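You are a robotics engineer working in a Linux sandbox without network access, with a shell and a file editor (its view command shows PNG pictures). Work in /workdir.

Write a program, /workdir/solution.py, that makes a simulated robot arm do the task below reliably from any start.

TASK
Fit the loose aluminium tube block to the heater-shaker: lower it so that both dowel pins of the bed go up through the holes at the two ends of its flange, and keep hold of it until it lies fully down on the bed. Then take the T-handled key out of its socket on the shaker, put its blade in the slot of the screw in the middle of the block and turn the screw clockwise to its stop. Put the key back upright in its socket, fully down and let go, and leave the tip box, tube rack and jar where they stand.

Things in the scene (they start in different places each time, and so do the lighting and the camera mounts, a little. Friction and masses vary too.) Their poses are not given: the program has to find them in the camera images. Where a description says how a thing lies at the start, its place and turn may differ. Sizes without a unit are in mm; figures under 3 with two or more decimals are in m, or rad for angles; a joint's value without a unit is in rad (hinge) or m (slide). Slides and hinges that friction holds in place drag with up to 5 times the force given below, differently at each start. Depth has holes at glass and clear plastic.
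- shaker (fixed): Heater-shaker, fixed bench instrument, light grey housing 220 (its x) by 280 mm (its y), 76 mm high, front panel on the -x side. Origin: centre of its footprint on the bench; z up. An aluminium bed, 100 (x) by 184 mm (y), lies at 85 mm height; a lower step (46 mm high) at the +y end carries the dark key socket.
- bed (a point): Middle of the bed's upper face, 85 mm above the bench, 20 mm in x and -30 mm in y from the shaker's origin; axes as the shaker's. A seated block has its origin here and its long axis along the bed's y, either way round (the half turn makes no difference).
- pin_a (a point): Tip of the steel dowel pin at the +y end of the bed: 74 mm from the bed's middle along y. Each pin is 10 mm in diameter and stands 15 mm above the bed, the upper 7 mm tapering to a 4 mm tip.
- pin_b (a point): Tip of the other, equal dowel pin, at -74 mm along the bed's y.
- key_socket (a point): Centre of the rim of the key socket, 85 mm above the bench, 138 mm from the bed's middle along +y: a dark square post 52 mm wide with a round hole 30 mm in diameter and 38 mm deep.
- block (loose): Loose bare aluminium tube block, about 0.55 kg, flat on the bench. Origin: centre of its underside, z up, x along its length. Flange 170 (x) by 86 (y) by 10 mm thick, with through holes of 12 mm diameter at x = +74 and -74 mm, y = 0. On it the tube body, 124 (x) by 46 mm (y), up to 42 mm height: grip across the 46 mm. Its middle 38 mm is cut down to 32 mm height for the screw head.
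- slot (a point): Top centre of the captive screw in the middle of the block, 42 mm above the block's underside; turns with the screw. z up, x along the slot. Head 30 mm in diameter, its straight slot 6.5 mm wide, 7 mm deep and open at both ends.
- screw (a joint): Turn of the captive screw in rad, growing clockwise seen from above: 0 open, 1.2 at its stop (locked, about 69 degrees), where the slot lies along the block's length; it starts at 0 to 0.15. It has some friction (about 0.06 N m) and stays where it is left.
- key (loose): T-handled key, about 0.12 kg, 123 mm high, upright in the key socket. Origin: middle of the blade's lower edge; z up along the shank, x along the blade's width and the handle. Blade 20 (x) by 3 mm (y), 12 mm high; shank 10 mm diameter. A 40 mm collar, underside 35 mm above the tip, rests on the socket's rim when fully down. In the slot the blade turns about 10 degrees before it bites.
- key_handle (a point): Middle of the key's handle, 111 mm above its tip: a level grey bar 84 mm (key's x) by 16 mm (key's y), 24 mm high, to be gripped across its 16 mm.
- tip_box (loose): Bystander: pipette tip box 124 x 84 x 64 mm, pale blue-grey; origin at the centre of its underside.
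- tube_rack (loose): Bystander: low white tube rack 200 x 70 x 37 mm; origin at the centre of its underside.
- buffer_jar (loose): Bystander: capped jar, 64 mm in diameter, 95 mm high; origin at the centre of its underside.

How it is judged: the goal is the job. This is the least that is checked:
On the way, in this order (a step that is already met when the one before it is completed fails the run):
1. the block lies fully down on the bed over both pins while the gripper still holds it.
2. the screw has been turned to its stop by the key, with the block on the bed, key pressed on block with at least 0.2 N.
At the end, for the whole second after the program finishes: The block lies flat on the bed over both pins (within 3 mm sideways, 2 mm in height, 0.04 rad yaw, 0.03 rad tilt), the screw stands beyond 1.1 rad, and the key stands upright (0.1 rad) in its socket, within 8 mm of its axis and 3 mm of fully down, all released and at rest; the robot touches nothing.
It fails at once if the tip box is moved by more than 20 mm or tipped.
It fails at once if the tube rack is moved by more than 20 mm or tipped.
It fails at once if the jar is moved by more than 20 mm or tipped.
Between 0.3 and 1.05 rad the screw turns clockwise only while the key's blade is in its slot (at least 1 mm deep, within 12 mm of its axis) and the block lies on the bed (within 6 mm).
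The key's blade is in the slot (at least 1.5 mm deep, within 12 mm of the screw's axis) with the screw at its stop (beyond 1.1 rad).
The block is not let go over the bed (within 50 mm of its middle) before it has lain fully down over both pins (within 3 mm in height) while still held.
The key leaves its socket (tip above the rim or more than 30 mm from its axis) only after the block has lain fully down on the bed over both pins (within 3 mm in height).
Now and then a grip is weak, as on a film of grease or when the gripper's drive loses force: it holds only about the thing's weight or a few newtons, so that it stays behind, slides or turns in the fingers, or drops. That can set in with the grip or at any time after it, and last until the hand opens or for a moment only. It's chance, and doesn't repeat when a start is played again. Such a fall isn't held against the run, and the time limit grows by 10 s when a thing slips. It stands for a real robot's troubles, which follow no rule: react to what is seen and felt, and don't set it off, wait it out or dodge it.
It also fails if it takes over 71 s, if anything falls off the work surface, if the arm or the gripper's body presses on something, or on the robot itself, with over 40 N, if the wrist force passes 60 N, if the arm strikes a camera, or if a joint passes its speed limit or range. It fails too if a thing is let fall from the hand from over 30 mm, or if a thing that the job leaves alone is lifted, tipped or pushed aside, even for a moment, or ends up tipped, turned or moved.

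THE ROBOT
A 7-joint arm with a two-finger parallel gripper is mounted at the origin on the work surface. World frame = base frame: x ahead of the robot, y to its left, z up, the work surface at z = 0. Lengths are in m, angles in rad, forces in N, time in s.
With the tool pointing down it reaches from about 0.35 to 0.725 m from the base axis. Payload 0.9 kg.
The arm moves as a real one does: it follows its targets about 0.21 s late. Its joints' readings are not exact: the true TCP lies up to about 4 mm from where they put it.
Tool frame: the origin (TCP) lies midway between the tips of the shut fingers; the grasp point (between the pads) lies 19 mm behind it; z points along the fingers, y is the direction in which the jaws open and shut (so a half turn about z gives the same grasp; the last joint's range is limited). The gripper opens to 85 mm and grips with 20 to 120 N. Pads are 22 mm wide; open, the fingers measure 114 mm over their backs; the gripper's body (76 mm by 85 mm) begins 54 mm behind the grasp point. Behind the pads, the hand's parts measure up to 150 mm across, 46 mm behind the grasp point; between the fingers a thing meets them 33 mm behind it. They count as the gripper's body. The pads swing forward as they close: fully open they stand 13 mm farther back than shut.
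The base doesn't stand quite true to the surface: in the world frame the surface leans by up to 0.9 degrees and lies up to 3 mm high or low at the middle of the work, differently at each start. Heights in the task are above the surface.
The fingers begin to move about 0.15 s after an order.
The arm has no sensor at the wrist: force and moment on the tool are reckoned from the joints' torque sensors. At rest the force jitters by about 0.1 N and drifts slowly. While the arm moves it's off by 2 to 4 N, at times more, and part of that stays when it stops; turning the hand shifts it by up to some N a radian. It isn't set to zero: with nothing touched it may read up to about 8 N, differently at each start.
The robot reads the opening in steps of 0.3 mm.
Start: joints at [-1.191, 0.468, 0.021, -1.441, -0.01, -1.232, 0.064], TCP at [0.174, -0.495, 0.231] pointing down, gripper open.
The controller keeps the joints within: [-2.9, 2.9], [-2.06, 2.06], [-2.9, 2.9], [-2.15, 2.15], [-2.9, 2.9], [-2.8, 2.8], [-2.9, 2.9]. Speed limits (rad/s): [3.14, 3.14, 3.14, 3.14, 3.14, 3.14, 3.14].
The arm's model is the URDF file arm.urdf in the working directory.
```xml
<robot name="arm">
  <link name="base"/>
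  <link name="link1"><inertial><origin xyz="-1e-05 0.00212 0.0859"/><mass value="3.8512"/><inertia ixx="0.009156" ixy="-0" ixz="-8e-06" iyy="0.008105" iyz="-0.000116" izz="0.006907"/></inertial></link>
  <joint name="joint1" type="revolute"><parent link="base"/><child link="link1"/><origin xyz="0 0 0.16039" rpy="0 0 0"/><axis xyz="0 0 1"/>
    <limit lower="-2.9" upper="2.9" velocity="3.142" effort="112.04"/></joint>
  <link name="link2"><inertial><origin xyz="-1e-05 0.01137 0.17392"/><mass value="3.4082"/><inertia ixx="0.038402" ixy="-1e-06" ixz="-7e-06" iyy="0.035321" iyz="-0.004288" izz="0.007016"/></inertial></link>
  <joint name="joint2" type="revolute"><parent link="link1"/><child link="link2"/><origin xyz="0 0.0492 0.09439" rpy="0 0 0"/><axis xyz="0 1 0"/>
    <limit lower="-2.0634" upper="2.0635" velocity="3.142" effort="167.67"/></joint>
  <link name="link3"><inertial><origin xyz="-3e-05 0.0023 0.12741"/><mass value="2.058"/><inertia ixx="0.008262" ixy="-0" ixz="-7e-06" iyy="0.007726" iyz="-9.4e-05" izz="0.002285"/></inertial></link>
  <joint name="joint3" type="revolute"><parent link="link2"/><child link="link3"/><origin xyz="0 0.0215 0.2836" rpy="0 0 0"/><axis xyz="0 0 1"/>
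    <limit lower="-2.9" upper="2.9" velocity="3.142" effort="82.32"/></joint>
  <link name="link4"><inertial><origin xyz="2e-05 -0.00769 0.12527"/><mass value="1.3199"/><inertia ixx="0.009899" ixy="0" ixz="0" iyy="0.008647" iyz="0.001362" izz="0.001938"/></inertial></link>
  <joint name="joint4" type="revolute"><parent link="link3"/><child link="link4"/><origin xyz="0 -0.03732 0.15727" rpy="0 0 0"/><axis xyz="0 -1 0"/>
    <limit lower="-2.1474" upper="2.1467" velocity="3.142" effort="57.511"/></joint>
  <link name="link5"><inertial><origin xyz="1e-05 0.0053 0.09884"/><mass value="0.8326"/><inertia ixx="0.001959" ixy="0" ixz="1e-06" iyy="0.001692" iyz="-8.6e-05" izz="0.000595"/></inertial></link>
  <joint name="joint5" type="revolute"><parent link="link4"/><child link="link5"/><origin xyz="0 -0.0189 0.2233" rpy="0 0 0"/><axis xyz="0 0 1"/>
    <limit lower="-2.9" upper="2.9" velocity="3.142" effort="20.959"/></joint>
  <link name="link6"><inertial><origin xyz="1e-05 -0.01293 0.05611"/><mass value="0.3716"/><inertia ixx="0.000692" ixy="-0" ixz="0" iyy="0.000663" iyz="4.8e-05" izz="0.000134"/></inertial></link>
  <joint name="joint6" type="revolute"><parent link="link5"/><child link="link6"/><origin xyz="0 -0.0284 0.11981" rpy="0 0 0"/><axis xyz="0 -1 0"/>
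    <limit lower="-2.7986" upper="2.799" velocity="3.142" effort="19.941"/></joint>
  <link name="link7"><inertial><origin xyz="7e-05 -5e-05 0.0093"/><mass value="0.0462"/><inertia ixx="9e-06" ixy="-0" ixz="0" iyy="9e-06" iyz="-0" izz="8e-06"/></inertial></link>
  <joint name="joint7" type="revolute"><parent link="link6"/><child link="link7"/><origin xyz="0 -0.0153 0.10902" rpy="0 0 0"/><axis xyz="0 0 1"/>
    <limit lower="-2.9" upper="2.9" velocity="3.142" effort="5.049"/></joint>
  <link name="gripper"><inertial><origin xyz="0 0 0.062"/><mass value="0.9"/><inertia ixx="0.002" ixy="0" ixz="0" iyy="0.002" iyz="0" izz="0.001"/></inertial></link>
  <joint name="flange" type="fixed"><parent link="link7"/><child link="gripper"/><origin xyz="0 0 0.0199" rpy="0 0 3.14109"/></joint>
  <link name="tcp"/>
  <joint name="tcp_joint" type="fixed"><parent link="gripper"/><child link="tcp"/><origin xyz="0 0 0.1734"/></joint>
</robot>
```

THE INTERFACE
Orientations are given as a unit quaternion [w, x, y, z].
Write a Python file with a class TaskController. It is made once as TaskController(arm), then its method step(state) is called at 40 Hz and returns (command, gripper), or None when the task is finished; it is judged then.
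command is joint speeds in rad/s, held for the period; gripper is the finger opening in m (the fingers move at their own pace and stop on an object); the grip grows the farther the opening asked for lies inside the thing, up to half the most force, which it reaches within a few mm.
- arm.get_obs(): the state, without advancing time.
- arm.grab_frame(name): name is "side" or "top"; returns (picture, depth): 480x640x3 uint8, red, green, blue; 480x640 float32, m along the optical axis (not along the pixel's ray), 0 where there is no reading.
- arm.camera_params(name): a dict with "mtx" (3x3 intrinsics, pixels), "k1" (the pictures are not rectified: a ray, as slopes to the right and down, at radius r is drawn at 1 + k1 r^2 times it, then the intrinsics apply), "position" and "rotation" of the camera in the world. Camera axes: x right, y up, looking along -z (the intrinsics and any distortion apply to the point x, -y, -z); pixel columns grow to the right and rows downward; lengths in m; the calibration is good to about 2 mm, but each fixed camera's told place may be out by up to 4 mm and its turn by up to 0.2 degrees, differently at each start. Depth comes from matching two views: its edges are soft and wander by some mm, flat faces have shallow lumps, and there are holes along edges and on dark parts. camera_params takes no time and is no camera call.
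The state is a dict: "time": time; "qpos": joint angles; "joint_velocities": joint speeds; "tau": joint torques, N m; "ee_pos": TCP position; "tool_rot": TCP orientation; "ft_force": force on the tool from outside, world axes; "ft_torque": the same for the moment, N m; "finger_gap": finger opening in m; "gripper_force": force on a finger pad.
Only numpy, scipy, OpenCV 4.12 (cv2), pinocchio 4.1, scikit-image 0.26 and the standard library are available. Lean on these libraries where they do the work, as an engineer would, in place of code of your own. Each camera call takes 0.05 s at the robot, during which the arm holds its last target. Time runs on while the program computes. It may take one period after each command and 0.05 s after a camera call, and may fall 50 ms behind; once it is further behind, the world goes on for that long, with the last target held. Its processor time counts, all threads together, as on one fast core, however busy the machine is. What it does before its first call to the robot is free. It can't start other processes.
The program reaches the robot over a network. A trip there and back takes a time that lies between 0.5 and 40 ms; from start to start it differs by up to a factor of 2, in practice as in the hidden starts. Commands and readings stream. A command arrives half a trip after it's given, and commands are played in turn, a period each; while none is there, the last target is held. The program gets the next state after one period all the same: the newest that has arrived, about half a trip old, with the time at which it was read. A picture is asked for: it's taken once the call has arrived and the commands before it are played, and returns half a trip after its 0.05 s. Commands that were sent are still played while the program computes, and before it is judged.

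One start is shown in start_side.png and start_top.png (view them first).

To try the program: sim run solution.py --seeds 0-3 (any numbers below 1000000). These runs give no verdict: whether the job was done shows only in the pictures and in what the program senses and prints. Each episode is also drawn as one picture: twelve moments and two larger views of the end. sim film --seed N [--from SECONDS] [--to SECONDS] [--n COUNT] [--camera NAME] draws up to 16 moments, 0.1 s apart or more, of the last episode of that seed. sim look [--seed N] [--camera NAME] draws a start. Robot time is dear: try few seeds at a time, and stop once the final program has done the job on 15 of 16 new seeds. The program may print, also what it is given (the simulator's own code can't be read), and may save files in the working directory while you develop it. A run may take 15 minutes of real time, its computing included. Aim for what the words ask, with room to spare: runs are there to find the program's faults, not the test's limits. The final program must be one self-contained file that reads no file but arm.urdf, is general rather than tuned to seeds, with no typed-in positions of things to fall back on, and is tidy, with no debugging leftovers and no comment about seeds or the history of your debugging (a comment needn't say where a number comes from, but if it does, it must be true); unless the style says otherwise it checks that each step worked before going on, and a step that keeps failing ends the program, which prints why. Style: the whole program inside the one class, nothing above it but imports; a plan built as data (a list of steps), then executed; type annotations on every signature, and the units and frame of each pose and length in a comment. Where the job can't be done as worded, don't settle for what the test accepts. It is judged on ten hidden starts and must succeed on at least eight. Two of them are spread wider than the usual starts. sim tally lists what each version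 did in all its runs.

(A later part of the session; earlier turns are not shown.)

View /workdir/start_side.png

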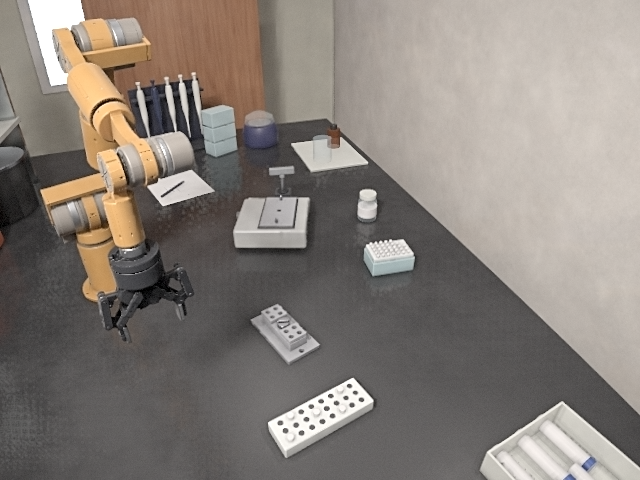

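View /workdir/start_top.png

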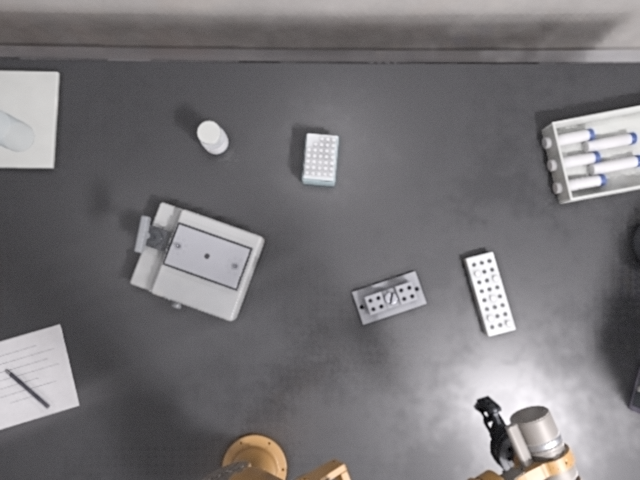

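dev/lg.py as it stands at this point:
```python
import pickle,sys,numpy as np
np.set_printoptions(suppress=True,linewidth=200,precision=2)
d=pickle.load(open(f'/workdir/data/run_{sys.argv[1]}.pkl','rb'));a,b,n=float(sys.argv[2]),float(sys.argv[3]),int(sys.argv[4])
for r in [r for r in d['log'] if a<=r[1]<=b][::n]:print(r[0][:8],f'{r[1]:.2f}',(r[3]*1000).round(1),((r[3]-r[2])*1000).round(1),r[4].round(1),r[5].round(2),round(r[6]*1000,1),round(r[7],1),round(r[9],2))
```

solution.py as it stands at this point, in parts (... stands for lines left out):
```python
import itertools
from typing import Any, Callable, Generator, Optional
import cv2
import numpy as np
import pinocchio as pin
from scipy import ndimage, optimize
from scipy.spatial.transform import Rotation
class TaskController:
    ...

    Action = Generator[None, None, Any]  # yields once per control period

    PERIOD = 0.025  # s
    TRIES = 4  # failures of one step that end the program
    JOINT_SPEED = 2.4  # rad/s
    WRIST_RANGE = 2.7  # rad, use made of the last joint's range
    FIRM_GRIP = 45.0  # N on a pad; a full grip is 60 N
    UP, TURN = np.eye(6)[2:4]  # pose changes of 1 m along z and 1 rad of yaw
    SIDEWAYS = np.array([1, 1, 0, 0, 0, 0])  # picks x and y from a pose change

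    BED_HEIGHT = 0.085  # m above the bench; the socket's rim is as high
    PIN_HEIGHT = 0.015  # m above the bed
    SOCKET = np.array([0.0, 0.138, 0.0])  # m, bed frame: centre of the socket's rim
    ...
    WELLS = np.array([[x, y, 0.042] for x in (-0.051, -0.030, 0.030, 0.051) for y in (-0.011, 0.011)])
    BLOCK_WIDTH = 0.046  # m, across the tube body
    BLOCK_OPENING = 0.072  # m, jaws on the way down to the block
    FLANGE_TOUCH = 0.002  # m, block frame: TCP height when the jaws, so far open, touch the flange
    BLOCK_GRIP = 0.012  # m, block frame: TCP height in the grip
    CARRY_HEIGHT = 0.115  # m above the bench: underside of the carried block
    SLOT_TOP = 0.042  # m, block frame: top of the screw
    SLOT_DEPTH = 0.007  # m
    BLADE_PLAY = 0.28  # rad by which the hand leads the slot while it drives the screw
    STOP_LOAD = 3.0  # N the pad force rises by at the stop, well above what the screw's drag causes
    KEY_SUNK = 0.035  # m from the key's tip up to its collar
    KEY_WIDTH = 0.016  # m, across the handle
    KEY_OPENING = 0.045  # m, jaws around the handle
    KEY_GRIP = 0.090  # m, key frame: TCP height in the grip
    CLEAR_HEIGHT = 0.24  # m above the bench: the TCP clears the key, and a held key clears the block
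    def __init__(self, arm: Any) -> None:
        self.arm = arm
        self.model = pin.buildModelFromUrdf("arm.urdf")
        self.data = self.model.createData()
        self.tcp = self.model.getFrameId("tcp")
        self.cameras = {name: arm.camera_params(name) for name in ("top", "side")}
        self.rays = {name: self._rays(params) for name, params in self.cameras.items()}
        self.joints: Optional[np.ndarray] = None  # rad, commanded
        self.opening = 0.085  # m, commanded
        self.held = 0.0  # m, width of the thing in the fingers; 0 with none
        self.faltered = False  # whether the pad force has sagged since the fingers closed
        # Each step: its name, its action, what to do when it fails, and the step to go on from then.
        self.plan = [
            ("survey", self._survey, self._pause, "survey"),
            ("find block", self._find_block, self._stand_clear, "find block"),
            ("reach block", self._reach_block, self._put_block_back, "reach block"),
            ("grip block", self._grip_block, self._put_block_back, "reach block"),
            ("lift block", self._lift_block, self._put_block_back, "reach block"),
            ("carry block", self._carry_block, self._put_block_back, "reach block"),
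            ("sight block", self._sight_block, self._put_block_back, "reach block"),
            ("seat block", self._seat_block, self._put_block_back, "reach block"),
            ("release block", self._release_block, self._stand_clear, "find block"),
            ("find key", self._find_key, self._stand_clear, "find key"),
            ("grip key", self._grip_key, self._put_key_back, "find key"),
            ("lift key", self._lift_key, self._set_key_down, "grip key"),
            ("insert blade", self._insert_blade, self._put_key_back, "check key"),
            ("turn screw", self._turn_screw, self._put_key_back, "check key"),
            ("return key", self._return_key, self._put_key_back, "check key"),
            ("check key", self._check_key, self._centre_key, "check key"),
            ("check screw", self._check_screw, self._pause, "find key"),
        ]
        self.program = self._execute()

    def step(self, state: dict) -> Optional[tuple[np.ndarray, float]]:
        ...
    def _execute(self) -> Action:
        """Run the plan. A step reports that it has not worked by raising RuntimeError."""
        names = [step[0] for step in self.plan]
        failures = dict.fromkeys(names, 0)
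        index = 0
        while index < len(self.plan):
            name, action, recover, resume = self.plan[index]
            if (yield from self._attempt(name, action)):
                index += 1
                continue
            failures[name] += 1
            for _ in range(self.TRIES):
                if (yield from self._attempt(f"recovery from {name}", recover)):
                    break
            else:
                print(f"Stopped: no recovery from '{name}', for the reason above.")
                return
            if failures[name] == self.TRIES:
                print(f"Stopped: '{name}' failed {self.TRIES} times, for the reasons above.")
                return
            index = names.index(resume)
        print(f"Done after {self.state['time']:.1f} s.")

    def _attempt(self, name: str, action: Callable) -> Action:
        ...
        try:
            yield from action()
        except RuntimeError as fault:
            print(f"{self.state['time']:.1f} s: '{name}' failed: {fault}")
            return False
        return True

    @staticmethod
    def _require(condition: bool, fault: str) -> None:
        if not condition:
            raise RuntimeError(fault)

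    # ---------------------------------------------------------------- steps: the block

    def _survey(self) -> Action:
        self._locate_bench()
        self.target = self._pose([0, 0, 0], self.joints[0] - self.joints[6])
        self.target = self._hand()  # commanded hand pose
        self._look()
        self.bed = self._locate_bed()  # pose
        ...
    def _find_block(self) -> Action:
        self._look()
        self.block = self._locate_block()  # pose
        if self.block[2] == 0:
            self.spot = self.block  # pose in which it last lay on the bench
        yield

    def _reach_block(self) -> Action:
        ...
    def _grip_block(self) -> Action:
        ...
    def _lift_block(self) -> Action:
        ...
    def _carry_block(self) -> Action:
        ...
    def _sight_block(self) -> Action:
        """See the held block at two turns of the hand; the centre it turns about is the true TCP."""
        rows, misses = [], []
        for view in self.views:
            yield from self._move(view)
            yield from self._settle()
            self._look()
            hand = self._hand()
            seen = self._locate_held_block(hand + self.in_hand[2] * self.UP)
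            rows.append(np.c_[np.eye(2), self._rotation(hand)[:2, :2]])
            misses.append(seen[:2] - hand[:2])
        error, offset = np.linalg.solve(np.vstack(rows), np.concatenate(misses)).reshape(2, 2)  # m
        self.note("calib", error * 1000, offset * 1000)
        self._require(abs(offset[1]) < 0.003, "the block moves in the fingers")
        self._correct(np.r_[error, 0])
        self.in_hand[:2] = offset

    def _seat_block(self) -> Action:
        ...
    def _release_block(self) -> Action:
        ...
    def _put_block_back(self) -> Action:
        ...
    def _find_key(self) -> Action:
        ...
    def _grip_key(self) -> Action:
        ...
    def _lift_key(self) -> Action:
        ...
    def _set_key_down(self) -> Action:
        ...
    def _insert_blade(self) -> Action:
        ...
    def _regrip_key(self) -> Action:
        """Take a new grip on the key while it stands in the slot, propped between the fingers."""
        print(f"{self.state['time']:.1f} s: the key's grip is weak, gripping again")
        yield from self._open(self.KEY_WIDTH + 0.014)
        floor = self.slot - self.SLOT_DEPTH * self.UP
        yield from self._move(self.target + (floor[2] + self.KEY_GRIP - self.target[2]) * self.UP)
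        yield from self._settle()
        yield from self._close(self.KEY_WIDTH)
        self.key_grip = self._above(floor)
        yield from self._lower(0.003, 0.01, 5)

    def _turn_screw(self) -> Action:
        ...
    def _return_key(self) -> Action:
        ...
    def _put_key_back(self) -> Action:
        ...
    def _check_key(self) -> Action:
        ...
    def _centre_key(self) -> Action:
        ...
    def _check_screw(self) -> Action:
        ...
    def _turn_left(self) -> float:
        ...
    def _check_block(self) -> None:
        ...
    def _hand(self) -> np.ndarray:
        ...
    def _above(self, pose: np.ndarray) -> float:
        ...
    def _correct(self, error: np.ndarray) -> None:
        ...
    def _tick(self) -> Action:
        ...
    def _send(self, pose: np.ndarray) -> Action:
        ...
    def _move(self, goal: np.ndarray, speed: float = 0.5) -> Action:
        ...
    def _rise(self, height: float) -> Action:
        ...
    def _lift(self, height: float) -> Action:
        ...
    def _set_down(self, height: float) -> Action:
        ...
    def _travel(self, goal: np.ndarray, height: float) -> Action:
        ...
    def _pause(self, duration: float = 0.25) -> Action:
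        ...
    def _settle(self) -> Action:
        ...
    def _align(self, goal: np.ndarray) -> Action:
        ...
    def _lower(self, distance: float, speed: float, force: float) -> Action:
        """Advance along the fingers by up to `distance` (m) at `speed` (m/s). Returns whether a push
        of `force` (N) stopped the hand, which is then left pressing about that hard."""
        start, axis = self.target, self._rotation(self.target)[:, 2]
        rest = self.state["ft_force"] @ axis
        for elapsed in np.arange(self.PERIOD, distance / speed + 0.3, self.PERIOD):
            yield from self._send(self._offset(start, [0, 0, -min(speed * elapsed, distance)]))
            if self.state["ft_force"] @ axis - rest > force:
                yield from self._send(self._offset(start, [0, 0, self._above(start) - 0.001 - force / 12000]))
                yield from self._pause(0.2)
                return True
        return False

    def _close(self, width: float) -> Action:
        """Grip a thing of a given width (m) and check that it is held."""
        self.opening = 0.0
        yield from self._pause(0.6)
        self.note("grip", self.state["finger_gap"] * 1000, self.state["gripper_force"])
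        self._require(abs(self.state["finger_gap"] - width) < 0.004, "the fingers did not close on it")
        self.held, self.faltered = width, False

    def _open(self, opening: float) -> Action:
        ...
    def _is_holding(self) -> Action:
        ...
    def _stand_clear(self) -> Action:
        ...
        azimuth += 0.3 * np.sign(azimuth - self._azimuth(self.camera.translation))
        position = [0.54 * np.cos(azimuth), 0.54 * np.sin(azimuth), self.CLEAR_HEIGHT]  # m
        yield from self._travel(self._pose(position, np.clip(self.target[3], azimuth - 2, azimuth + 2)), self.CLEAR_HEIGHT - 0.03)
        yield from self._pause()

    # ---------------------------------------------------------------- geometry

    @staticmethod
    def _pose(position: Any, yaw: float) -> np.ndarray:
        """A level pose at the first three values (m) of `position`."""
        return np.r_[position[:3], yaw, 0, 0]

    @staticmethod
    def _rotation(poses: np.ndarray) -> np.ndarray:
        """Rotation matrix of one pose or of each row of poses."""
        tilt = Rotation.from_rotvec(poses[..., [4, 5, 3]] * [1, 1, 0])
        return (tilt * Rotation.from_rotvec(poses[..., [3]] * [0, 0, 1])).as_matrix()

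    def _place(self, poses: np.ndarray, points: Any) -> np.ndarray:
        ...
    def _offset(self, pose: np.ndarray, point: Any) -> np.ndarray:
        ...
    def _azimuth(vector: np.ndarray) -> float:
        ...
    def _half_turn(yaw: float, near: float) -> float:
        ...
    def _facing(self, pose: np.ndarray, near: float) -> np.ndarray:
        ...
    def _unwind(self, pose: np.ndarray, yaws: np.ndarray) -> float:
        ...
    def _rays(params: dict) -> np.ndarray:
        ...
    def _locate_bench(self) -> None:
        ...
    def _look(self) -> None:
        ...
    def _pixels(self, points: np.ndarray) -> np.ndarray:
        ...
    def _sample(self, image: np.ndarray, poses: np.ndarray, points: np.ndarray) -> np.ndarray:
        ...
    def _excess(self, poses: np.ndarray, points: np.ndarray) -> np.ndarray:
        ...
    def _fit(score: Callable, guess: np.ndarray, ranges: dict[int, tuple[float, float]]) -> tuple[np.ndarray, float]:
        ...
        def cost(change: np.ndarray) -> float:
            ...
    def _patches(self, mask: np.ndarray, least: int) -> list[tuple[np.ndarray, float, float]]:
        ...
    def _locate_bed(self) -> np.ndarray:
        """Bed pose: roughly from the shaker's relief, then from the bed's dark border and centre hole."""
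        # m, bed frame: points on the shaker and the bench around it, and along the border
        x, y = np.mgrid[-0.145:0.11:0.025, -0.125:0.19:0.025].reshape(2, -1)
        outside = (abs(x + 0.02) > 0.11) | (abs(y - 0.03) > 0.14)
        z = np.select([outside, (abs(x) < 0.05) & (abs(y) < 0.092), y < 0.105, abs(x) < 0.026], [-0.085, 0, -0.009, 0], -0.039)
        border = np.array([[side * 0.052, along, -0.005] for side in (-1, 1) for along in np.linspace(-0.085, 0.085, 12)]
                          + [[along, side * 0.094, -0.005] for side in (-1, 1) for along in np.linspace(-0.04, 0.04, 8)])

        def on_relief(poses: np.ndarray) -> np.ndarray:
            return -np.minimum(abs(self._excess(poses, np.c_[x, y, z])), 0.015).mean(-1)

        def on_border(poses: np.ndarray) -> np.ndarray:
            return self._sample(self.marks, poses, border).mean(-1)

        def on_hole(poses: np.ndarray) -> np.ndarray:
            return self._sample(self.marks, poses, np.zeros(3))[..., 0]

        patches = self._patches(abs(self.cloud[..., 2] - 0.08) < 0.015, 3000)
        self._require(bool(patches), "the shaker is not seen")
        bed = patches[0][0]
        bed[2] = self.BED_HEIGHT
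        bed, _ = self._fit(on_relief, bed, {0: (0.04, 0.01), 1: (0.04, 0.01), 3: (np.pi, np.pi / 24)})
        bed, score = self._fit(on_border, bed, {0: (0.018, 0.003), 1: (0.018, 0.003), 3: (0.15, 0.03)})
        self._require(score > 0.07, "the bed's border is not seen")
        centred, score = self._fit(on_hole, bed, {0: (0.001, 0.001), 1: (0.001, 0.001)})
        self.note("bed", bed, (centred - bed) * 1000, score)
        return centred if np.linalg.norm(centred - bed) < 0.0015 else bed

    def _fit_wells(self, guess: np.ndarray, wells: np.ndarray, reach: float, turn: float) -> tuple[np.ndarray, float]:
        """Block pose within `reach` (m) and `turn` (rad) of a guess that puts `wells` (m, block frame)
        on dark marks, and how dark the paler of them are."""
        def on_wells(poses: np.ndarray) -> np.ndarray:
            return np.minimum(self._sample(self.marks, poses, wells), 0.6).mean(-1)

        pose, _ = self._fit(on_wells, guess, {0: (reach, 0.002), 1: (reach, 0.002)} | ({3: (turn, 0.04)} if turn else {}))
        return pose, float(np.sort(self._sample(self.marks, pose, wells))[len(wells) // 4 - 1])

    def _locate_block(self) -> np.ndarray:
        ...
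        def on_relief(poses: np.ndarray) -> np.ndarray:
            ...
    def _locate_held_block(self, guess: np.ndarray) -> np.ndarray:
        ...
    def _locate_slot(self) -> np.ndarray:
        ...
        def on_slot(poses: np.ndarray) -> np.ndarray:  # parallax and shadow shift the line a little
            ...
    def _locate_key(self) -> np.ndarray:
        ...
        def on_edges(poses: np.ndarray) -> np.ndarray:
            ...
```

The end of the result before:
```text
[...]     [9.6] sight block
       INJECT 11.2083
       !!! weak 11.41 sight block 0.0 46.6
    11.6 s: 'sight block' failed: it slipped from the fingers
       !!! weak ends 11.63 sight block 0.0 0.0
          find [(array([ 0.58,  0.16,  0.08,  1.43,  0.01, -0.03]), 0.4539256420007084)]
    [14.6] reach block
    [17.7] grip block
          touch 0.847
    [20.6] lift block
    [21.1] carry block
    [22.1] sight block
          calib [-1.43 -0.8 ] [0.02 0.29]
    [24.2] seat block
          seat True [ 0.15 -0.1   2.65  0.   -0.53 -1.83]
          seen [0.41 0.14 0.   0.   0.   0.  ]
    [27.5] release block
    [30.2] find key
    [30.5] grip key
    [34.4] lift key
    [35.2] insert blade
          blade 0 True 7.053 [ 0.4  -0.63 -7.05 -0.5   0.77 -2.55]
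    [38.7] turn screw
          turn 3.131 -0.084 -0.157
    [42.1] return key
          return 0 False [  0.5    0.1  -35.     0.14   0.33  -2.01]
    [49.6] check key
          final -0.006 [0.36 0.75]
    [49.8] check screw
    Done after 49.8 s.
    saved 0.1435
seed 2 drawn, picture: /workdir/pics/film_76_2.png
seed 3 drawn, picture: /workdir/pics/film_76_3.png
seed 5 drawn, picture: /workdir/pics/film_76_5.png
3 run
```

```bash
cd /workdir; python dev/lg.py 0.1350 28.4 33.8 8; cat > dev/pv3.py <<'E'
import pickle,sys,cv2,numpy as np
d=pickle.load(open(f'/workdir/data/run_{sys.argv[1]}.pkl','rb'));P=[p for p in d['pics'] if p[1]=='top']
print([round(p[0],1) for p in P])
cv2.imwrite('/workdir/dev/a.png',np.hstack([cv2.resize(min(P,key=lambda p:abs(p[0]-float(t)))[2][195:295,160:260,::-1],None,fx=5,fy=5,interpolation=cv2.INTER_CUBIC) for t in sys.argv[2:]]))
E
python dev/pv3.py 0.1350 35.5 37.1 40.4
```

View /workdir/dev/a.png

```text
seat blo 28.40 [ 421.1 -130.8   33.8  553.6   -0.4   -1.4] [ 0.6 -0.3  4.8 -0.2 -0.4 -1.4] [-0.5 -0.1 -9.4] [ 0.21  0.05 -0.04] 44.3 61.5 -0.24
seat blo 28.60 [ 421.1 -130.8   30.2  553.5   -0.4   -1.4] [ 0.6 -0.3  4.8 -0.3 -0.4 -1.4] [  0.2  -0.2 -10.4] [0.28 0.11 0.01] 44.3 61.5 -0.2
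seat blo 28.80 [ 421.  -130.9   26.6  553.4   -0.4   -1.4] [ 0.6 -0.4  4.8 -0.4 -0.4 -1.4] [ 1.1 -1.1 -7.9] [0.14 0.06 0.04] 44.3 61.5 -0.16
seat blo 29.00 [ 421.4 -131.    23.2  553.3   -0.7   -2.4] [ 1.  -0.5  5.  -0.4 -0.7 -2.4] [-1.   0.5 -6. ] [ 0.16 -0.07 -0.01] 44.3 61.9 -0.21
seat blo 29.20 [ 422.  -131.2   22.5  553.3   -1.2   -3.8] [ 1.5 -0.7  1.3 -0.5 -1.2 -3.8] [-4.9  0.8 13.4] [ 0.06  0.21 -0.1 ] 44.3 64.0 -0.29
seat blo 29.40 [ 421.9 -131.2   22.5  553.3   -1.2   -3.8] [ 1.5 -0.7  1.3 -0.5 -1.2 -3.8] [-5.   0.8 13.3] [ 0.06  0.21 -0.1 ] 44.3 64.0 -0.3
seat blo 29.60 [ 421.9 -131.2   22.1  553.8   -1.1   -3.5] [ 1.4 -0.7  0.9  0.1 -1.1 -3.5] [-0.7 -0.9 -2.5] [ 0.21  0.05 -0.07] 69.4 0.0 -0.18
reach bl 29.80 [ 421.3 -131.    21.7  553.8   -0.8   -2.3] [ 0.9 -0.6  5.3  0.1 -0.8 -2.3] [-1.1 -1.3 -2.4] [ 0.22  0.03 -0.11] 72.0 0.0 -0.17
reach bl 30.00 [ 420.9 -130.9   18.4  553.2   -0.3   -1.1] [ 0.5 -0.4  2.4 -0.6 -0.3 -1.1] [-2.1 -1.3 -2.7] [ 0.23  0.01 -0.18] 72.0 0.0 -0.25
reach bl 30.20 [ 420.9 -130.9   16.7  553.    -0.3   -1. ] [ 0.4 -0.5  0.7 -0.7 -0.3 -1. ] [-0.5  0.  -3.6] [ 0.24  0.1  -0.03] 72.0 0.0 -0.13
grip blo 30.40 [ 421.1 -131.    16.3  553.    -0.5   -1.6] [ 0.6 -0.5  3.  -0.8 -0.5 -1.6] [-0.8  0.1 -3.1] [ 0.21  0.08 -0.05] 72.0 0.0 -0.18
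grip blo 30.60 [ 421.  -131.    14.2  552.8   -0.4   -1.5] [ 0.5 -0.5  3.9 -1.  -0.4 -1.5] [-1.3 -0.4 -3.6] [ 0.26  0.07 -0.11] 72.0 0.0 -0.29
grip blo 30.80 [ 421.1 -130.7   11.3  553.5   -0.4   -1.3] [ 0.6 -0.2  4.  -0.2 -0.4 -1.3] [-0.2  0.4 -4. ] [ 0.26  0.13 -0.  ] 72.0 0.0 -0.2
grip blo 31.00 [ 421.1 -130.7    8.4  553.8   -0.4   -1.4] [ 0.6 -0.2  4.   0.  -0.4 -1.4] [-1.  -1.3 -3. ] [ 0.25  0.06 -0.11] 72.0 0.0 -0.31
grip blo 31.20 [ 421.1 -130.7    5.4  553.8   -0.4   -1.4] [ 0.6 -0.2  4.   0.  -0.4 -1.4] [-0.3 -0.5 -3.9] [ 0.28  0.11 -0.05] 72.0 0.0 -0.23
grip blo 31.40 [ 421.1 -130.7    2.4  553.8   -0.4   -1.4] [ 0.6 -0.2  4.   0.1 -0.4 -1.4] [ 0.2  1.4 -4. ] [0.21 0.14 0.05] 72.0 0.0 -0.15
grip blo 31.60 [ 421.2 -130.7    2.   553.8   -0.5   -1.4] [ 0.7 -0.2  1.4  0.1 -0.5 -1.4] [-4.1  2.8 19.6] [0.23 0.76 0.03] 72.0 11.7 -0.17
grip blo 31.80 [ 421.2 -130.7    2.   553.8   -0.5   -1.4] [ 0.7 -0.2 -8.6  0.1 -0.5 -1.4] [-4.1  2.9 19.6] [0.22 0.76 0.02] 72.0 11.7 -0.15
grip blo 32.00 [ 419.3 -130.1    5.5  554.     1.     3.3] [-1.1  0.4 -6.5  0.3  1.   3.3] [-2.1  0.2 -5.2] [ 0.34  0.11 -0.13] 72.0 0.0 -0.18
grip blo 32.20 [ 419.3 -129.9   10.3  554.1    0.9    2. ] [-1.2  0.5 -1.7  0.4  0.9  2. ] [-1.   0.5 -4.3] [ 0.29  0.11 -0.05] 72.0 0.0 0.09
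grip blo 32.40 [ 420.5 -130.2   11.8  553.8    0.4   -0.3] [ 0.   0.3 -0.2  0.1  0.4 -0.3] [-0.8 -0.  -4.8] [ 0.33  0.13 -0.05] 72.0 0.0 0.14
grip blo 32.60 [ 420.9 -130.3   12.2  553.5    0.2   -1.1] [ 0.4  0.2  0.2 -0.3  0.2 -1.1] [-2.3 -0.7 -4.2] [ 0.32  0.05 -0.18] 72.0 0.0 0.0
grip blo 32.80 [ 421.1 -130.3   12.3  553.4    0.2   -1.4] [ 0.6  0.2  0.3 -0.4  0.2 -1.4] [-2.3 -0.3 -3.8] [ 0.27  0.05 -0.17] 57.7 0.0 0.02
grip blo 33.00 [ 421.6 -130.6   13.   552.5   -0.5   -2. ] [ 1.1 -0.1  1.  -1.2 -0.5 -2. ] [-1.6  0.3 -7. ] [ 0.22 -0.01 -0.13] 45.0 61.1 -0.27
lift blo 33.20 [ 421.6 -130.6   13.   552.5   -0.5   -2. ] [ 1.1 -0.1 -5.3 -1.2 -0.5 -2. ] [-1.7  0.3 -7. ] [ 0.22 -0.02 -0.13] 45.0 61.1 -0.28
lift blo 33.40 [ 419.2 -129.8   18.3  553.     1.4    4. ] [ -1.3   0.7 -38.9  -0.8   1.4   4. ] [ -1.6   0.3 -14.1] [ 0.43  0.19 -0.07] 45.0 61.4 -0.23
lift blo 33.60 [ 420.1 -129.6   50.5  555.8    1.1    2.7] [ -0.4   0.8 -53.7   2.1   1.1   2.7] [ 0.5  0.3 -9.4] [0.15 0.06 0.04] 45.0 61.4 0.23
lift blo 33.80 [ 421.1 -129.3   93.6  557.1    0.5    0.1] [  0.7   1.1 -33.4   3.3   0.5   0.1] [-0.3  0.1 -9.6] [ 0.26  0.09 -0.03] 45.0 61.4 0.17
[0.1, 0.1, 0.1, 0.5, 0.5, 10.0, 10.0, 12.9, 12.9, 20.6, 20.6, 22.1, 22.1, 35.7, 35.7, 37.2, 37.2, 40.5, 40.5, 43.2, 43.2, 43.2, 43.2, 62.8, 62.8]
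```

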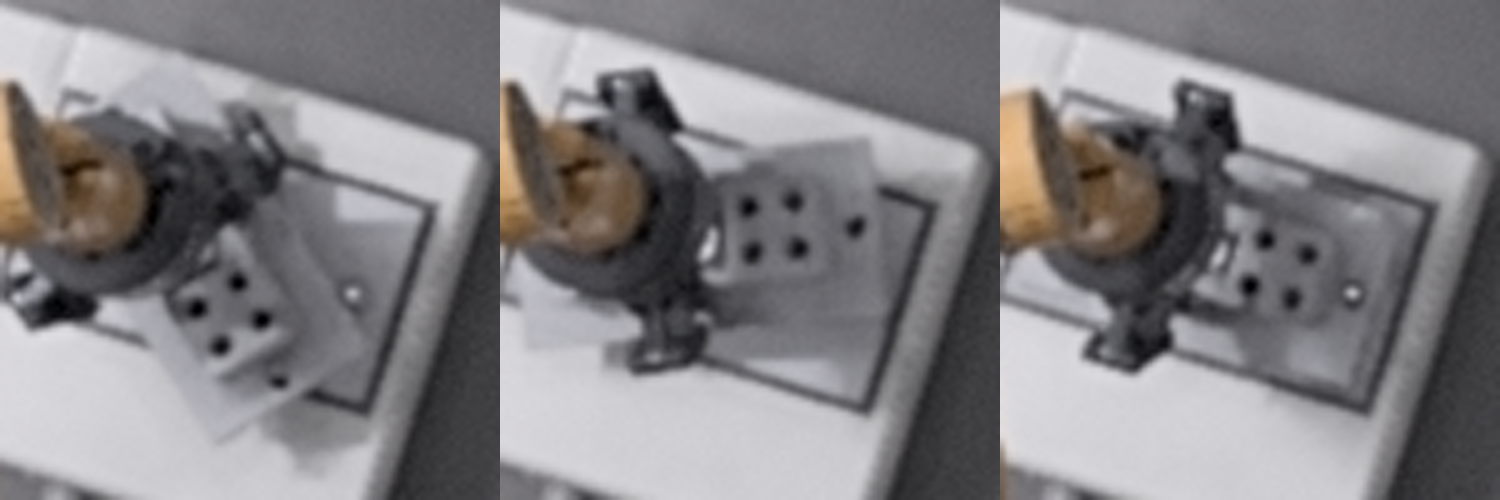

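```bash
cd /workdir; cp solution.py dev/noted.py; python - <<'E'
import re
s=open('solution.py').read()
def rep(a,b):
    global s
    assert s.count(a)>=1,a
    s=s.replace(a,b)
def between(a,b,new):
    global s
    i=s.index(a);j=s.index(b,i);s=s[:i]+new+s[j:]
s=re.sub(r'\n *self\.note\(.*','',s)
rep('''        self._require(abs(offset[1]) < 0.003, "the block moves in the fingers")
        self._correct(np.r_[error, 0])
        self.in_hand[:2] = offset
''','''        self._require(abs(offset[1]) < 0.005, "the block moves in the fingers")
        self._correct(np.r_[error, 0])
        self.in_hand[0] = offset[0]  # across the block, the jaws centre it
''')
rep('''reshape(2, 2)  # m
''','''reshape(2, 2)  # m; bench, hand frame
''')
rep('''        if self.block[2] == 0:
            self.spot = self.block  # pose in which it last lay on the bench
''','''        if self.spot is None or self.block[2] == 0:
            self.spot = self.block
''')
rep('''        # Each step: its name''','''        self.regrips = 0  # times the key was gripped anew in the slot
        self.spot: Optional[np.ndarray] = None  # pose in which the block was last seen on the bench
        # Each step: its name''')
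rep('''        print(f"{self.state['time']:.1f} s: the key's grip is weak, gripping again")
''','''        self.regrips += 1
        self._require(self.regrips <= self.TRIES, "the key's grip stays weak")
        print(f"{self.state['time']:.1f} s: the key's grip is weak, gripping again")
''')
between("        rest = self.state[\"ft_force\"] @ axis","    def _close",'''        limit = self.state["ft_force"] @ axis + force  # N
        advance = waited = 0.0  # m, s
        while waited < 0.3:
            advance = min(advance + speed * self.PERIOD, distance)
            waited += self.PERIOD * (advance == distance)
            yield from self._send(self._offset(start, [0, 0, -advance]))
            if self.state["ft_force"] @ axis > limit:
                advance = 0.001 + force / self.STIFFNESS - self._above(start)
                yield from self._send(self._offset(start, [0, 0, -advance]))
                yield from self._pause(0.2)
                if self.state["ft_force"] @ axis > limit:  # a real push lasts once the arm stands still
                    return True
        return False

''')
rep("    FIRM_GRIP =","    STIFFNESS = 12000.0  # N/m, roughly the arm's along the fingers\n    FIRM_GRIP =")
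rep("[len(wells) // 4 - 1])","[len(wells) // 4])")
rep("on dark marks, and how dark the paler of them are.","on dark marks, and the darkness that three quarters of them reach.")
rep("centred, score = self._fit(on_hole","centred, _ = self._fit(on_hole")
rep('''        print(f"Done after {self.state['time']:.1f} s.")''','''        print(f"Done after {self.state['time']:.1f} s: block seen {1000 * self._apart(self.block, self.bed):.1f} mm from the "
              f"bed's middle, slot {self._turn_left():.2f} rad from its stop, "
              f"key {1000 * self._apart(self.key, self.socket):.1f} mm from the socket's axis.")''')
s=re.sub(r'np\.linalg\.norm\(([\w.]+)\[:2\] - ([\w.]+)\[:2\]\)',r'self._apart(\1, \2)',s)
rep('''    @staticmethod
    def _azimuth''','''    @staticmethod
    def _apart(first: np.ndarray, second: np.ndarray) -> float:
        """Distance (m) between two poses as seen from above."""
        return float(np.linalg.norm(first[:2] - second[:2]))

    @staticmethod
    def _azimuth''')
open('solution.py','w').write(s)
E
sed -n 1,470p solution.py
```

```text
import itertools
from typing import Any, Callable, Generator, Optional

import cv2
import numpy as np
import pinocchio as pin
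from scipy import ndimage, optimize
from scipy.spatial.transform import Rotation


class TaskController:
    """Seats the tube block on the shaker, locks its screw with the key and puts the key back.

    Units: m, rad, s, N and N m throughout.
    Frame: unless a comment names another, poses and heights are in the bench frame, whose z = 0 is
    the bench's surface and whose x and y lie along the world's, as the top camera sees them.
    A pose is (x, y, z, yaw, tilt x, tilt y): a turn by yaw about z, then by the rotation vector tilt.
    A hand pose is the TCP's: x is the tool's x, and z points back along the fingers.
    """

    Action = Generator[None, None, Any]  # yields once per control period

    PERIOD = 0.025  # s
    TRIES = 4  # failures of one step that end the program
    JOINT_SPEED = 2.4  # rad/s
    WRIST_RANGE = 2.7  # rad, use made of the last joint's range
    STIFFNESS = 12000.0  # N/m, roughly the arm's along the fingers
    FIRM_GRIP = 45.0  # N on a pad; a full grip is 60 N
    UP, TURN = np.eye(6)[2:4]  # pose changes of 1 m along z and 1 rad of yaw
    SIDEWAYS = np.array([1, 1, 0, 0, 0, 0])  # picks x and y from a pose change

    BED_HEIGHT = 0.085  # m above the bench; the socket's rim is as high
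    PIN_HEIGHT = 0.015  # m above the bed
    SOCKET = np.array([0.0, 0.138, 0.0])  # m, bed frame: centre of the socket's rim
    # m, block frame: the dark tube wells in the top of the body
    WELLS = np.array([[x, y, 0.042] for x in (-0.051, -0.030, 0.030, 0.051) for y in (-0.011, 0.011)])
    BLOCK_WIDTH = 0.046  # m, across the tube body
    BLOCK_OPENING = 0.072  # m, jaws on the way down to the block
    FLANGE_TOUCH = 0.002  # m, block frame: TCP height when the jaws, so far open, touch the flange
    BLOCK_GRIP = 0.012  # m, block frame: TCP height in the grip
    CARRY_HEIGHT = 0.115  # m above the bench: underside of the carried block
    SLOT_TOP = 0.042  # m, block frame: top of the screw
    SLOT_DEPTH = 0.007  # m
    BLADE_PLAY = 0.28  # rad by which the hand leads the slot while it drives the screw
    STOP_LOAD = 3.0  # N the pad force rises by at the stop, well above what the screw's drag causes
    KEY_SUNK = 0.035  # m from the key's tip up to its collar
    KEY_WIDTH = 0.016  # m, across the handle
    KEY_OPENING = 0.045  # m, jaws around the handle
    KEY_GRIP = 0.090  # m, key frame: TCP height in the grip
    CLEAR_HEIGHT = 0.24  # m above the bench: the TCP clears the key, and a held key clears the block

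    def __init__(self, arm: Any) -> None:
        self.arm = arm
        self.model = pin.buildModelFromUrdf("arm.urdf")
        self.data = self.model.createData()
        self.tcp = self.model.getFrameId("tcp")
        self.cameras = {name: arm.camera_params(name) for name in ("top", "side")}
        self.rays = {name: self._rays(params) for name, params in self.cameras.items()}
        self.joints: Optional[np.ndarray] = None  # rad, commanded
        self.opening = 0.085  # m, commanded
        self.held = 0.0  # m, width of the thing in the fingers; 0 with none
        self.faltered = False  # whether the pad force has sagged since the fingers closed
        self.regrips = 0  # times the key was gripped anew in the slot
        self.spot: Optional[np.ndarray] = None  # pose in which the block was last seen on the bench
        # Each step: its name, its action, what to do when it fails, and the step to go on from then.
        self.plan = [
            ("survey", self._survey, self._pause, "survey"),
            ("find block", self._find_block, self._stand_clear, "find block"),
            ("reach block", self._reach_block, self._put_block_back, "reach block"),
            ("grip block", self._grip_block, self._put_block_back, "reach block"),
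            ("lift block", self._lift_block, self._put_block_back, "reach block"),
            ("carry block", self._carry_block, self._put_block_back, "reach block"),
            ("sight block", self._sight_block, self._put_block_back, "reach block"),
            ("seat block", self._seat_block, self._put_block_back, "reach block"),
            ("release block", self._release_block, self._stand_clear, "find block"),
            ("find key", self._find_key, self._stand_clear, "find key"),
            ("grip key", self._grip_key, self._put_key_back, "find key"),
            ("lift key", self._lift_key, self._set_key_down, "grip key"),
            ("insert blade", self._insert_blade, self._put_key_back, "check key"),
            ("turn screw", self._turn_screw, self._put_key_back, "check key"),
            ("return key", self._return_key, self._put_key_back, "check key"),
            ("check key", self._check_key, self._centre_key, "check key"),
            ("check screw", self._check_screw, self._pause, "find key"),
        ]
        self.program = self._execute()

    def step(self, state: dict) -> Optional[tuple[np.ndarray, float]]:
        """Advance the plan by one period; returns joint speeds (rad/s) and the opening (m)."""
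        self.state = state
        if self.joints is None:
            self.joints = np.array(state["qpos"])
        before = self.joints
        try:
            next(self.program)
        except StopIteration:
            return None
        return (self.joints - before) / self.PERIOD, self.opening

    def _execute(self) -> Action:
        """Run the plan. A step reports that it has not worked by raising RuntimeError."""
        names = [step[0] for step in self.plan]
        failures = dict.fromkeys(names, 0)
        index = 0
        while index < len(self.plan):
            name, action, recover, resume = self.plan[index]
            if (yield from self._attempt(name, action)):
                index += 1
                continue
            failures[name] += 1
            for _ in range(self.TRIES):
                if (yield from self._attempt(f"recovery from {name}", recover)):
                    break
            else:
                print(f"Stopped: no recovery from '{name}', for the reason above.")
                return
            if failures[name] == self.TRIES:
                print(f"Stopped: '{name}' failed {self.TRIES} times, for the reasons above.")
                return
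            index = names.index(resume)
        print(f"Done after {self.state['time']:.1f} s: block seen {1000 * self._apart(self.block, self.bed):.1f} mm from the "
              f"bed's middle, slot {self._turn_left():.2f} rad from its stop, "
              f"key {1000 * self._apart(self.key, self.socket):.1f} mm from the socket's axis.")

    def _attempt(self, name: str, action: Callable) -> Action:
        """Run an action; returns whether it worked, and prints why if not."""
        try:
            yield from action()
        except RuntimeError as fault:
            print(f"{self.state['time']:.1f} s: '{name}' failed: {fault}")
            return False
        return True

    @staticmethod
    def _require(condition: bool, fault: str) -> None:
        if not condition:
            raise RuntimeError(fault)

    # ---------------------------------------------------------------- steps: the block

    def _survey(self) -> Action:
        self._locate_bench()
        self.target = self._pose([0, 0, 0], self.joints[0] - self.joints[6])
        self.target = self._hand()  # commanded hand pose
        self._look()
        self.bed = self._locate_bed()  # pose
        self.socket = self._offset(self.bed, self.SOCKET)  # pose
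        yield

    def _find_block(self) -> Action:
        self._look()
        self.block = self._locate_block()  # pose
        if self.spot is None or self.block[2] == 0:
            self.spot = self.block
        yield

    def _reach_block(self) -> Action:
        """Bring the open jaws around the block's body, unless they already are."""
        if self._apart(self.target, self.block) < 0.001:
            yield from self._move(self._offset(self.block, [0, 0, 0.016]))
            yield from self._settle()
            return
        self.block = self._facing(self.block, self._azimuth(self.block))
        self.opening = self.BLOCK_OPENING
        yield from self._travel(self._offset(self.block, [0, 0, 0.065]), self.block[2] + 0.12)
        yield from self._pause(0.3)
        blocked = yield from self._lower(0.065 - 0.016, 0.06, 10)
        self._require(not blocked, "the hand met something above the flange")

    def _grip_block(self) -> Action:
        """Feel for the flange with the fingertips, then grip the body just above it."""
        block = self.block
        touched = yield from self._lower(0.028, 0.015, 6)
        self._require(touched, "the fingertips did not find the flange")
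        miss = self._above(block) - self.FLANGE_TOUCH  # m
        if block[2] == 0:  # on the bench the block's height is surer than the hand's
            self._correct(np.array([0, 0, -miss]))
        else:
            block = self._offset(block, [0, 0, miss])
        yield from self._move(self._offset(block, [0, 0, self.BLOCK_GRIP]))
        yield from self._settle()
        self.in_hand = np.array([0, 0, -self._above(block)])  # m, hand frame: the block's origin
        yield from self._close(self.BLOCK_WIDTH)

    def _lift_block(self) -> Action:
        yield from self._lift(max(self.CARRY_HEIGHT, self.block[2] + 0.045) + self.BLOCK_GRIP)

    def _carry_block(self) -> Action:
        towards = self._half_turn(self._azimuth(self.camera.translation - self.bed[:3]), self.target[3])
        yaws = np.array([towards - 0.55, towards + 0.55, self._half_turn(self.bed[3] + np.pi / 2, towards)])
        yaws += self._unwind(self.bed, yaws)
        if abs(yaws[2] - yaws[0]) < abs(yaws[2] - yaws[1]):
            yaws = yaws[[1, 0, 2]]
        height = self.CARRY_HEIGHT - self.in_hand[2]
        self.views = [self._pose(np.r_[self.bed[:2], height], yaw) for yaw in yaws[:2]]  # hand poses
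        self.seated = self._pose(self.bed, yaws[2])  # pose of the block when on the bed
        yield from self._travel(self.views[0], self.target[2])

    def _sight_block(self) -> Action:
        """See the held block at two turns of the hand; the centre it turns about is the true TCP."""
        rows, misses = [], []
        for view in self.views:
            yield from self._move(view)
            yield from self._settle()
            self._look()
            hand = self._hand()
            seen = self._locate_held_block(hand + self.in_hand[2] * self.UP)
            rows.append(np.c_[np.eye(2), self._rotation(hand)[:2, :2]])
            misses.append(seen[:2] - hand[:2])
        error, offset = np.linalg.solve(np.vstack(rows), np.concatenate(misses)).reshape(2, 2)  # m; bench, hand frame
        self._require(abs(offset[1]) < 0.005, "the block moves in the fingers")
        self._correct(np.r_[error, 0])
        self.in_hand[0] = offset[0]  # across the block, the jaws centre it

    def _seat_block(self) -> Action:
        """Press the block down; it is seated when the hand gets low enough and the wells show in place.
        If it sticks on the pins' tapers, try again in the direction they push it."""
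        down = self._offset(self.seated, -self.in_hand)  # hand pose
        for _ in range(3):
            yield from self._rise(self.views[0][2])
            yield from self._align(self._pose(np.r_[down[:2], self.target[2]], down[3]))
            touched = yield from self._lower(self.target[2] - down[2] + 0.012, 0.018, 18)
            miss = self._hand() - down
            self._require(touched, "the block slides in the fingers")
            self._require(miss[2] < self.PIN_HEIGHT - 0.002, "the block stands on the pins")
            if miss[2] < 0.005:
                self._look()
                seen = self._locate_held_block(self.seated)
                self._require(self._apart(seen, self.bed) < 0.003, "the block lies beside the pins")
                return
            down = down + 1.5 * miss * self.SIDEWAYS
        raise RuntimeError("the block sticks on the pins")

    def _release_block(self) -> Action:
        yield from self._open(self.BLOCK_OPENING)
        yield from self._stand_clear()
        self._look()
        self._check_block()

    def _put_block_back(self) -> Action:
        """Set the block down where it last lay on the bench or, if it is not held, look for it."""
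        if (yield from self._is_holding()):
            self.block = self._facing(self.spot, self._azimuth(self.spot))
            if self._apart(self.target, self.block) > 0.001:
                yield from self._travel(self.block + 0.05 * self.UP, self.CARRY_HEIGHT + 0.035)
            yield from self._set_down(self.BLOCK_GRIP)
            yield from self._open(self.BLOCK_OPENING)
        else:
            yield from self._open(self.BLOCK_OPENING)
            yield from self._stand_clear()
            yield from self._find_block()

    # ---------------------------------------------------------------- steps: the key

    def _find_key(self) -> Action:
        self._look()
        self._check_block()
        self.slot = self._locate_slot()  # pose of the top of the screw, x along the slot
        self.key = self._locate_key()  # pose
        yield

    def _grip_key(self) -> Action:
        """Bring the open jaws around the handle, unless they already are, and grip it."""
        key = self._facing(self.key, self._azimuth(self.bed) + 0.5)
        self.opening = self.KEY_OPENING
        if self._apart(self.target, key) < 0.001:
            yield from self._move(key + self.KEY_GRIP * self.UP)
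            yield from self._settle()
        else:
            yield from self._travel(key + (self.KEY_GRIP + 0.045) * self.UP, self.CLEAR_HEIGHT - 0.03)
            yield from self._pause()
            blocked = yield from self._lower(0.045, 0.07, 10)
            self._require(not blocked, "the hand met something above the handle")
        yield from self._close(self.KEY_WIDTH)
        self.key_grip = self._above(key)  # m, key frame: TCP height

    def _lift_key(self) -> Action:
        yield from self._lift(self.CLEAR_HEIGHT)

    def _set_key_down(self) -> Action:
        """Lower a key that is being lifted back into its socket or, if it is not held, look for it."""
        if (yield from self._is_holding()):
            yield from self._set_down(self.key[2] + self.KEY_GRIP)
            yield from self._open(self.KEY_OPENING)
        else:
            yield from self._put_key_back()
            yield from self._find_key()

    def _insert_blade(self) -> Action:
        """Lower the blade on the screw; where it lands on the head, try again to either side."""
        slot = self._facing(self.slot, self.target[3])
        slot[3] += self._unwind(slot, slot[3] - np.array([0, self._turn_left() + 0.5]))
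        yield from self._move(self._pose(np.r_[slot[:2], self.CLEAR_HEIGHT], slot[3]), 0.3)
        for shift in (0, 0.0025, -0.0025, 0.005, -0.005):  # m across the slot
            top = self._offset(slot, [0, shift, self.key_grip])
            yield from self._align(self._pose(np.r_[top[:2], self.target[2]], slot[3]))
            touched = yield from self._lower(self.target[2] - top[2] + self.SLOT_DEPTH + 0.006, 0.018, 6)
            depth = -self._above(top)  # m
            if self.faltered or not touched:
                yield from self._regrip_key()
                return
            if depth > 0.004:
                return
            yield from self._rise(top[2] + 0.008)
        raise RuntimeError("the blade does not find the slot")

    def _regrip_key(self) -> Action:
        """Take a new grip on the key while it stands in the slot, propped between the fingers."""
        self.regrips += 1
        self._require(self.regrips <= self.TRIES, "the key's grip stays weak")
        print(f"{self.state['time']:.1f} s: the key's grip is weak, gripping again")
        yield from self._open(self.KEY_WIDTH + 0.014)
        floor = self.slot - self.SLOT_DEPTH * self.UP
        yield from self._move(self.target + (floor[2] + self.KEY_GRIP - self.target[2]) * self.UP)
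        yield from self._settle()
        yield from self._close(self.KEY_WIDTH)
        self.key_grip = self._above(floor)
        yield from self._lower(0.003, 0.01, 5)

    def _turn_screw(self) -> Action:
        """Turn clockwise, pressing lightly, until the handle levers on the pads at the stop."""
        locked = self.target[3] - self._turn_left()  # hand's yaw along the block
        stop = locked - self.BLADE_PLAY  # hand's yaw at which the stop is due
        rest, load = self.state["gripper_force"], 0.0  # N
        while self.target[3] > stop - 0.3 and load < self.STOP_LOAD * (1 if self._hand()[3] < stop + 0.05 else 4):
            if self.faltered:
                yield from self._regrip_key()
                rest = self.state["gripper_force"]
            speed = np.clip(4 * (self.target[3] - stop), 0.3, 0.8)  # rad/s
            yield from self._send(self.target - speed * self.PERIOD * self.TURN)
            load = self.state["gripper_force"] - rest
        yield from self._move(self._pose(self.target, max(locked - 0.03, self._hand()[3] + 0.25)))
        yield from self._pause(0.3)
        if self.faltered:
            yield from self._regrip_key()
        self._require(load >= self.STOP_LOAD, "no stop was felt")

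    def _return_key(self) -> Action:
        """Lower the key until its collar rests; where the blade lands on the rim, try to either side."""
        rim = self._pose(self.socket, self.target[3]) + self.key_grip * self.UP  # hand pose, tip at the rim
        yield from self._move(self.target + 0.012 * self.UP, 0.05)
        yield from self._travel(rim + 0.03 * self.UP, self.CLEAR_HEIGHT)
        for shift in (0, 0.007, -0.007, 0.014, -0.014):  # m along the blade
            top = self._offset(rim, [shift, 0, 0])
            yield from self._move(top + 0.03 * self.UP)
            yield from self._pause(0.3)
            blocked = yield from self._lower(0.03 + self.KEY_SUNK - 0.008, 0.035, 6)
            if not blocked:
                yield from self._lower(0.02, 0.015, 5)
            if self._above(top) < -0.013:
                yield from self._open(self.KEY_OPENING)
                yield from self._stand_clear()
                return
            yield from self._rise(top[2] + 0.03)
        raise RuntimeError("the blade does not find the socket")

    def _put_key_back(self) -> Action:
        """Return the key to its socket, if it is still held, and clear the view."""
        if (yield from self._is_holding()):
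            yield from self._return_key()
        else:
            yield from self._open(self.KEY_OPENING)
            yield from self._stand_clear()

    def _check_key(self) -> Action:
        yield from self._find_key()
        self._require(self._apart(self.key, self.socket) < 0.007, "the key is off the socket's axis")

    def _centre_key(self) -> Action:
        yield from self._find_key()
        yield from self._grip_key()
        yield from self._return_key()

    def _check_screw(self) -> Action:
        self._require(self._turn_left() < 0.07, "the screw is short of its stop")
        yield

    def _turn_left(self) -> float:
        """Clockwise turn (rad) from the slot as last seen to the screw's stop."""
        return self._half_turn(self.slot[3] - self.block[3], 0.6)

    def _check_block(self) -> None:
        self.block, score = self._fit_wells(self.seated, self.WELLS, 0.006, 0.08)
        miss = self.block - self.seated
        self._require(score > 0.15 and np.linalg.norm(miss[:2]) < 0.003 and abs(miss[3]) < 0.03,
                      "the block is not seen over the pins")

    # ---------------------------------------------------------------- motion

    def _hand(self) -> np.ndarray:
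        """Measured hand pose, its yaw counted as the target's is."""
        tool = Rotation.from_quat(self.state["tool_rot"], scalar_first=True).as_matrix() * [1, -1, -1]
        hand = self.bench.actInv(pin.SE3(tool, np.array(self.state["ee_pos"])))
        tilt = pin.log3(pin.Quaternion.FromTwoVectors(np.eye(3)[2], hand.rotation[:, 2]).matrix())
        yaw = self._azimuth(pin.exp3(-tilt) @ hand.rotation[:, 0])
        return np.r_[hand.translation, self._half_turn(yaw, self.target[3]), tilt[:2]]

    def _above(self, pose: np.ndarray) -> float:
        """Measured height (m) of the TCP in the frame of a pose."""
        return float((self._hand() - pose)[:3] @ self._rotation(pose)[:, 2])

    def _correct(self, error: np.ndarray) -> None:
        """Take note that the hand truly lies `error` (m) from where it was thought to."""
        self.bench = self.bench * pin.SE3(np.eye(3), -error)
        self.target = self.target + np.r_[error, 0, 0, 0]

    def _tick(self) -> Action:
        """Let one period pass, and watch the grip."""
        yield
        if self.held:
            self.faltered |= self.state["gripper_force"] < self.FIRM_GRIP
            self._require(self.state["finger_gap"] > self.held - 0.005, "it slipped from the fingers")

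    def _send(self, pose: np.ndarray) -> Action:
        """Command a hand pose for one period, keeping the elbow upright."""
        self.target = pose
        goal = self.bench * pin.SE3(self._rotation(pose) * [1, -1, -1], pose[:3])  # tool, world frame
        joints = self.joints
        for _ in range(3):
            jacobian = pin.computeFrameJacobian(self.model, self.data, joints, self.tcp, pin.LOCAL_WORLD_ALIGNED)
            now = pin.updateFramePlacement(self.model, self.data, self.tcp)
            error = np.r_[goal.translation - now.translation, pin.log3(goal.rotation @ now.rotation.T), -0.02 * joints[2]]
            jacobian = np.vstack([jacobian, np.eye(7)[2]])
            joints = joints + np.linalg.solve(jacobian.T @ jacobian + 1e-5 * np.eye(7), jacobian.T @ error)
        change = np.clip(joints, self.model.lowerPositionLimit + 0.02, self.model.upperPositionLimit - 0.02) - self.joints
        self.joints = self.joints + change / max(1.0, abs(change).max() / (self.JOINT_SPEED * self.PERIOD))
        yield from self._tick()

    def _move(self, goal: np.ndarray, speed: float = 0.5) -> Action:
        """Command a straight, eased move to a hand pose at up to `speed` (m/s)."""
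        start, change = self.target, goal - self.target
        length, turn = np.linalg.norm(change[:3]), np.linalg.norm(change[3:])
        duration = max(1.5 * length / speed, 2 * np.sqrt(length), turn / 1.3, 0.8 * np.sqrt(turn))  # s
        for share in np.linspace(0, 1, int(duration / self.PERIOD) + 2)[1:]:
            yield from self._send(start + change * share ** 2 * (3 - 2 * share))

    def _rise(self, height: float) -> Action:
        """Go straight up to a TCP height (m), unless already above it."""
        if height > self.target[2] + 0.001:
            yield from self._move(self.target + (height - self.target[2]) * self.UP, 0.3)
            yield from self._pause(0.1)

    def _lift(self, height: float) -> Action:
        """Raise the held thing to a TCP height (m), giving up as soon as the grip sags."""
        for _ in self._rise(height):
            yield
            self._require(not self.faltered, "the grip is weak")

    def _set_down(self, height: float) -> Action:
        """Lower the held thing until it rests; unless it has slid, the TCP is then at `height` (m)."""
        start = min(self._hand()[2], height + 0.035)
        yield from self._move(self.target + (start - self.target[2]) * self.UP, 0.3)
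        yield from self._pause(0.3)
        yield from self._lower(start - height + 0.008, 0.018, 8)

    def _travel(self, goal: np.ndarray, height: float) -> Action:
        """Go up, across no lower than a TCP height (m), and down to a hand pose."""
        yield from self._rise(height)
        yield from self._move(goal + max(self.target[2] - goal[2], 0) * self.UP)
        yield from self._move(goal, 0.3)

    def _pause(self, duration: float = 0.25) -> Action:
        """Hold still for a time (s)."""
        for _ in range(round(duration / self.PERIOD)):
            yield from self._tick()

    def _settle(self) -> Action:
        """Wait until the arm has caught up with its target."""
        yield from self._pause()
        for _ in range(12):
            before = self._hand()
```

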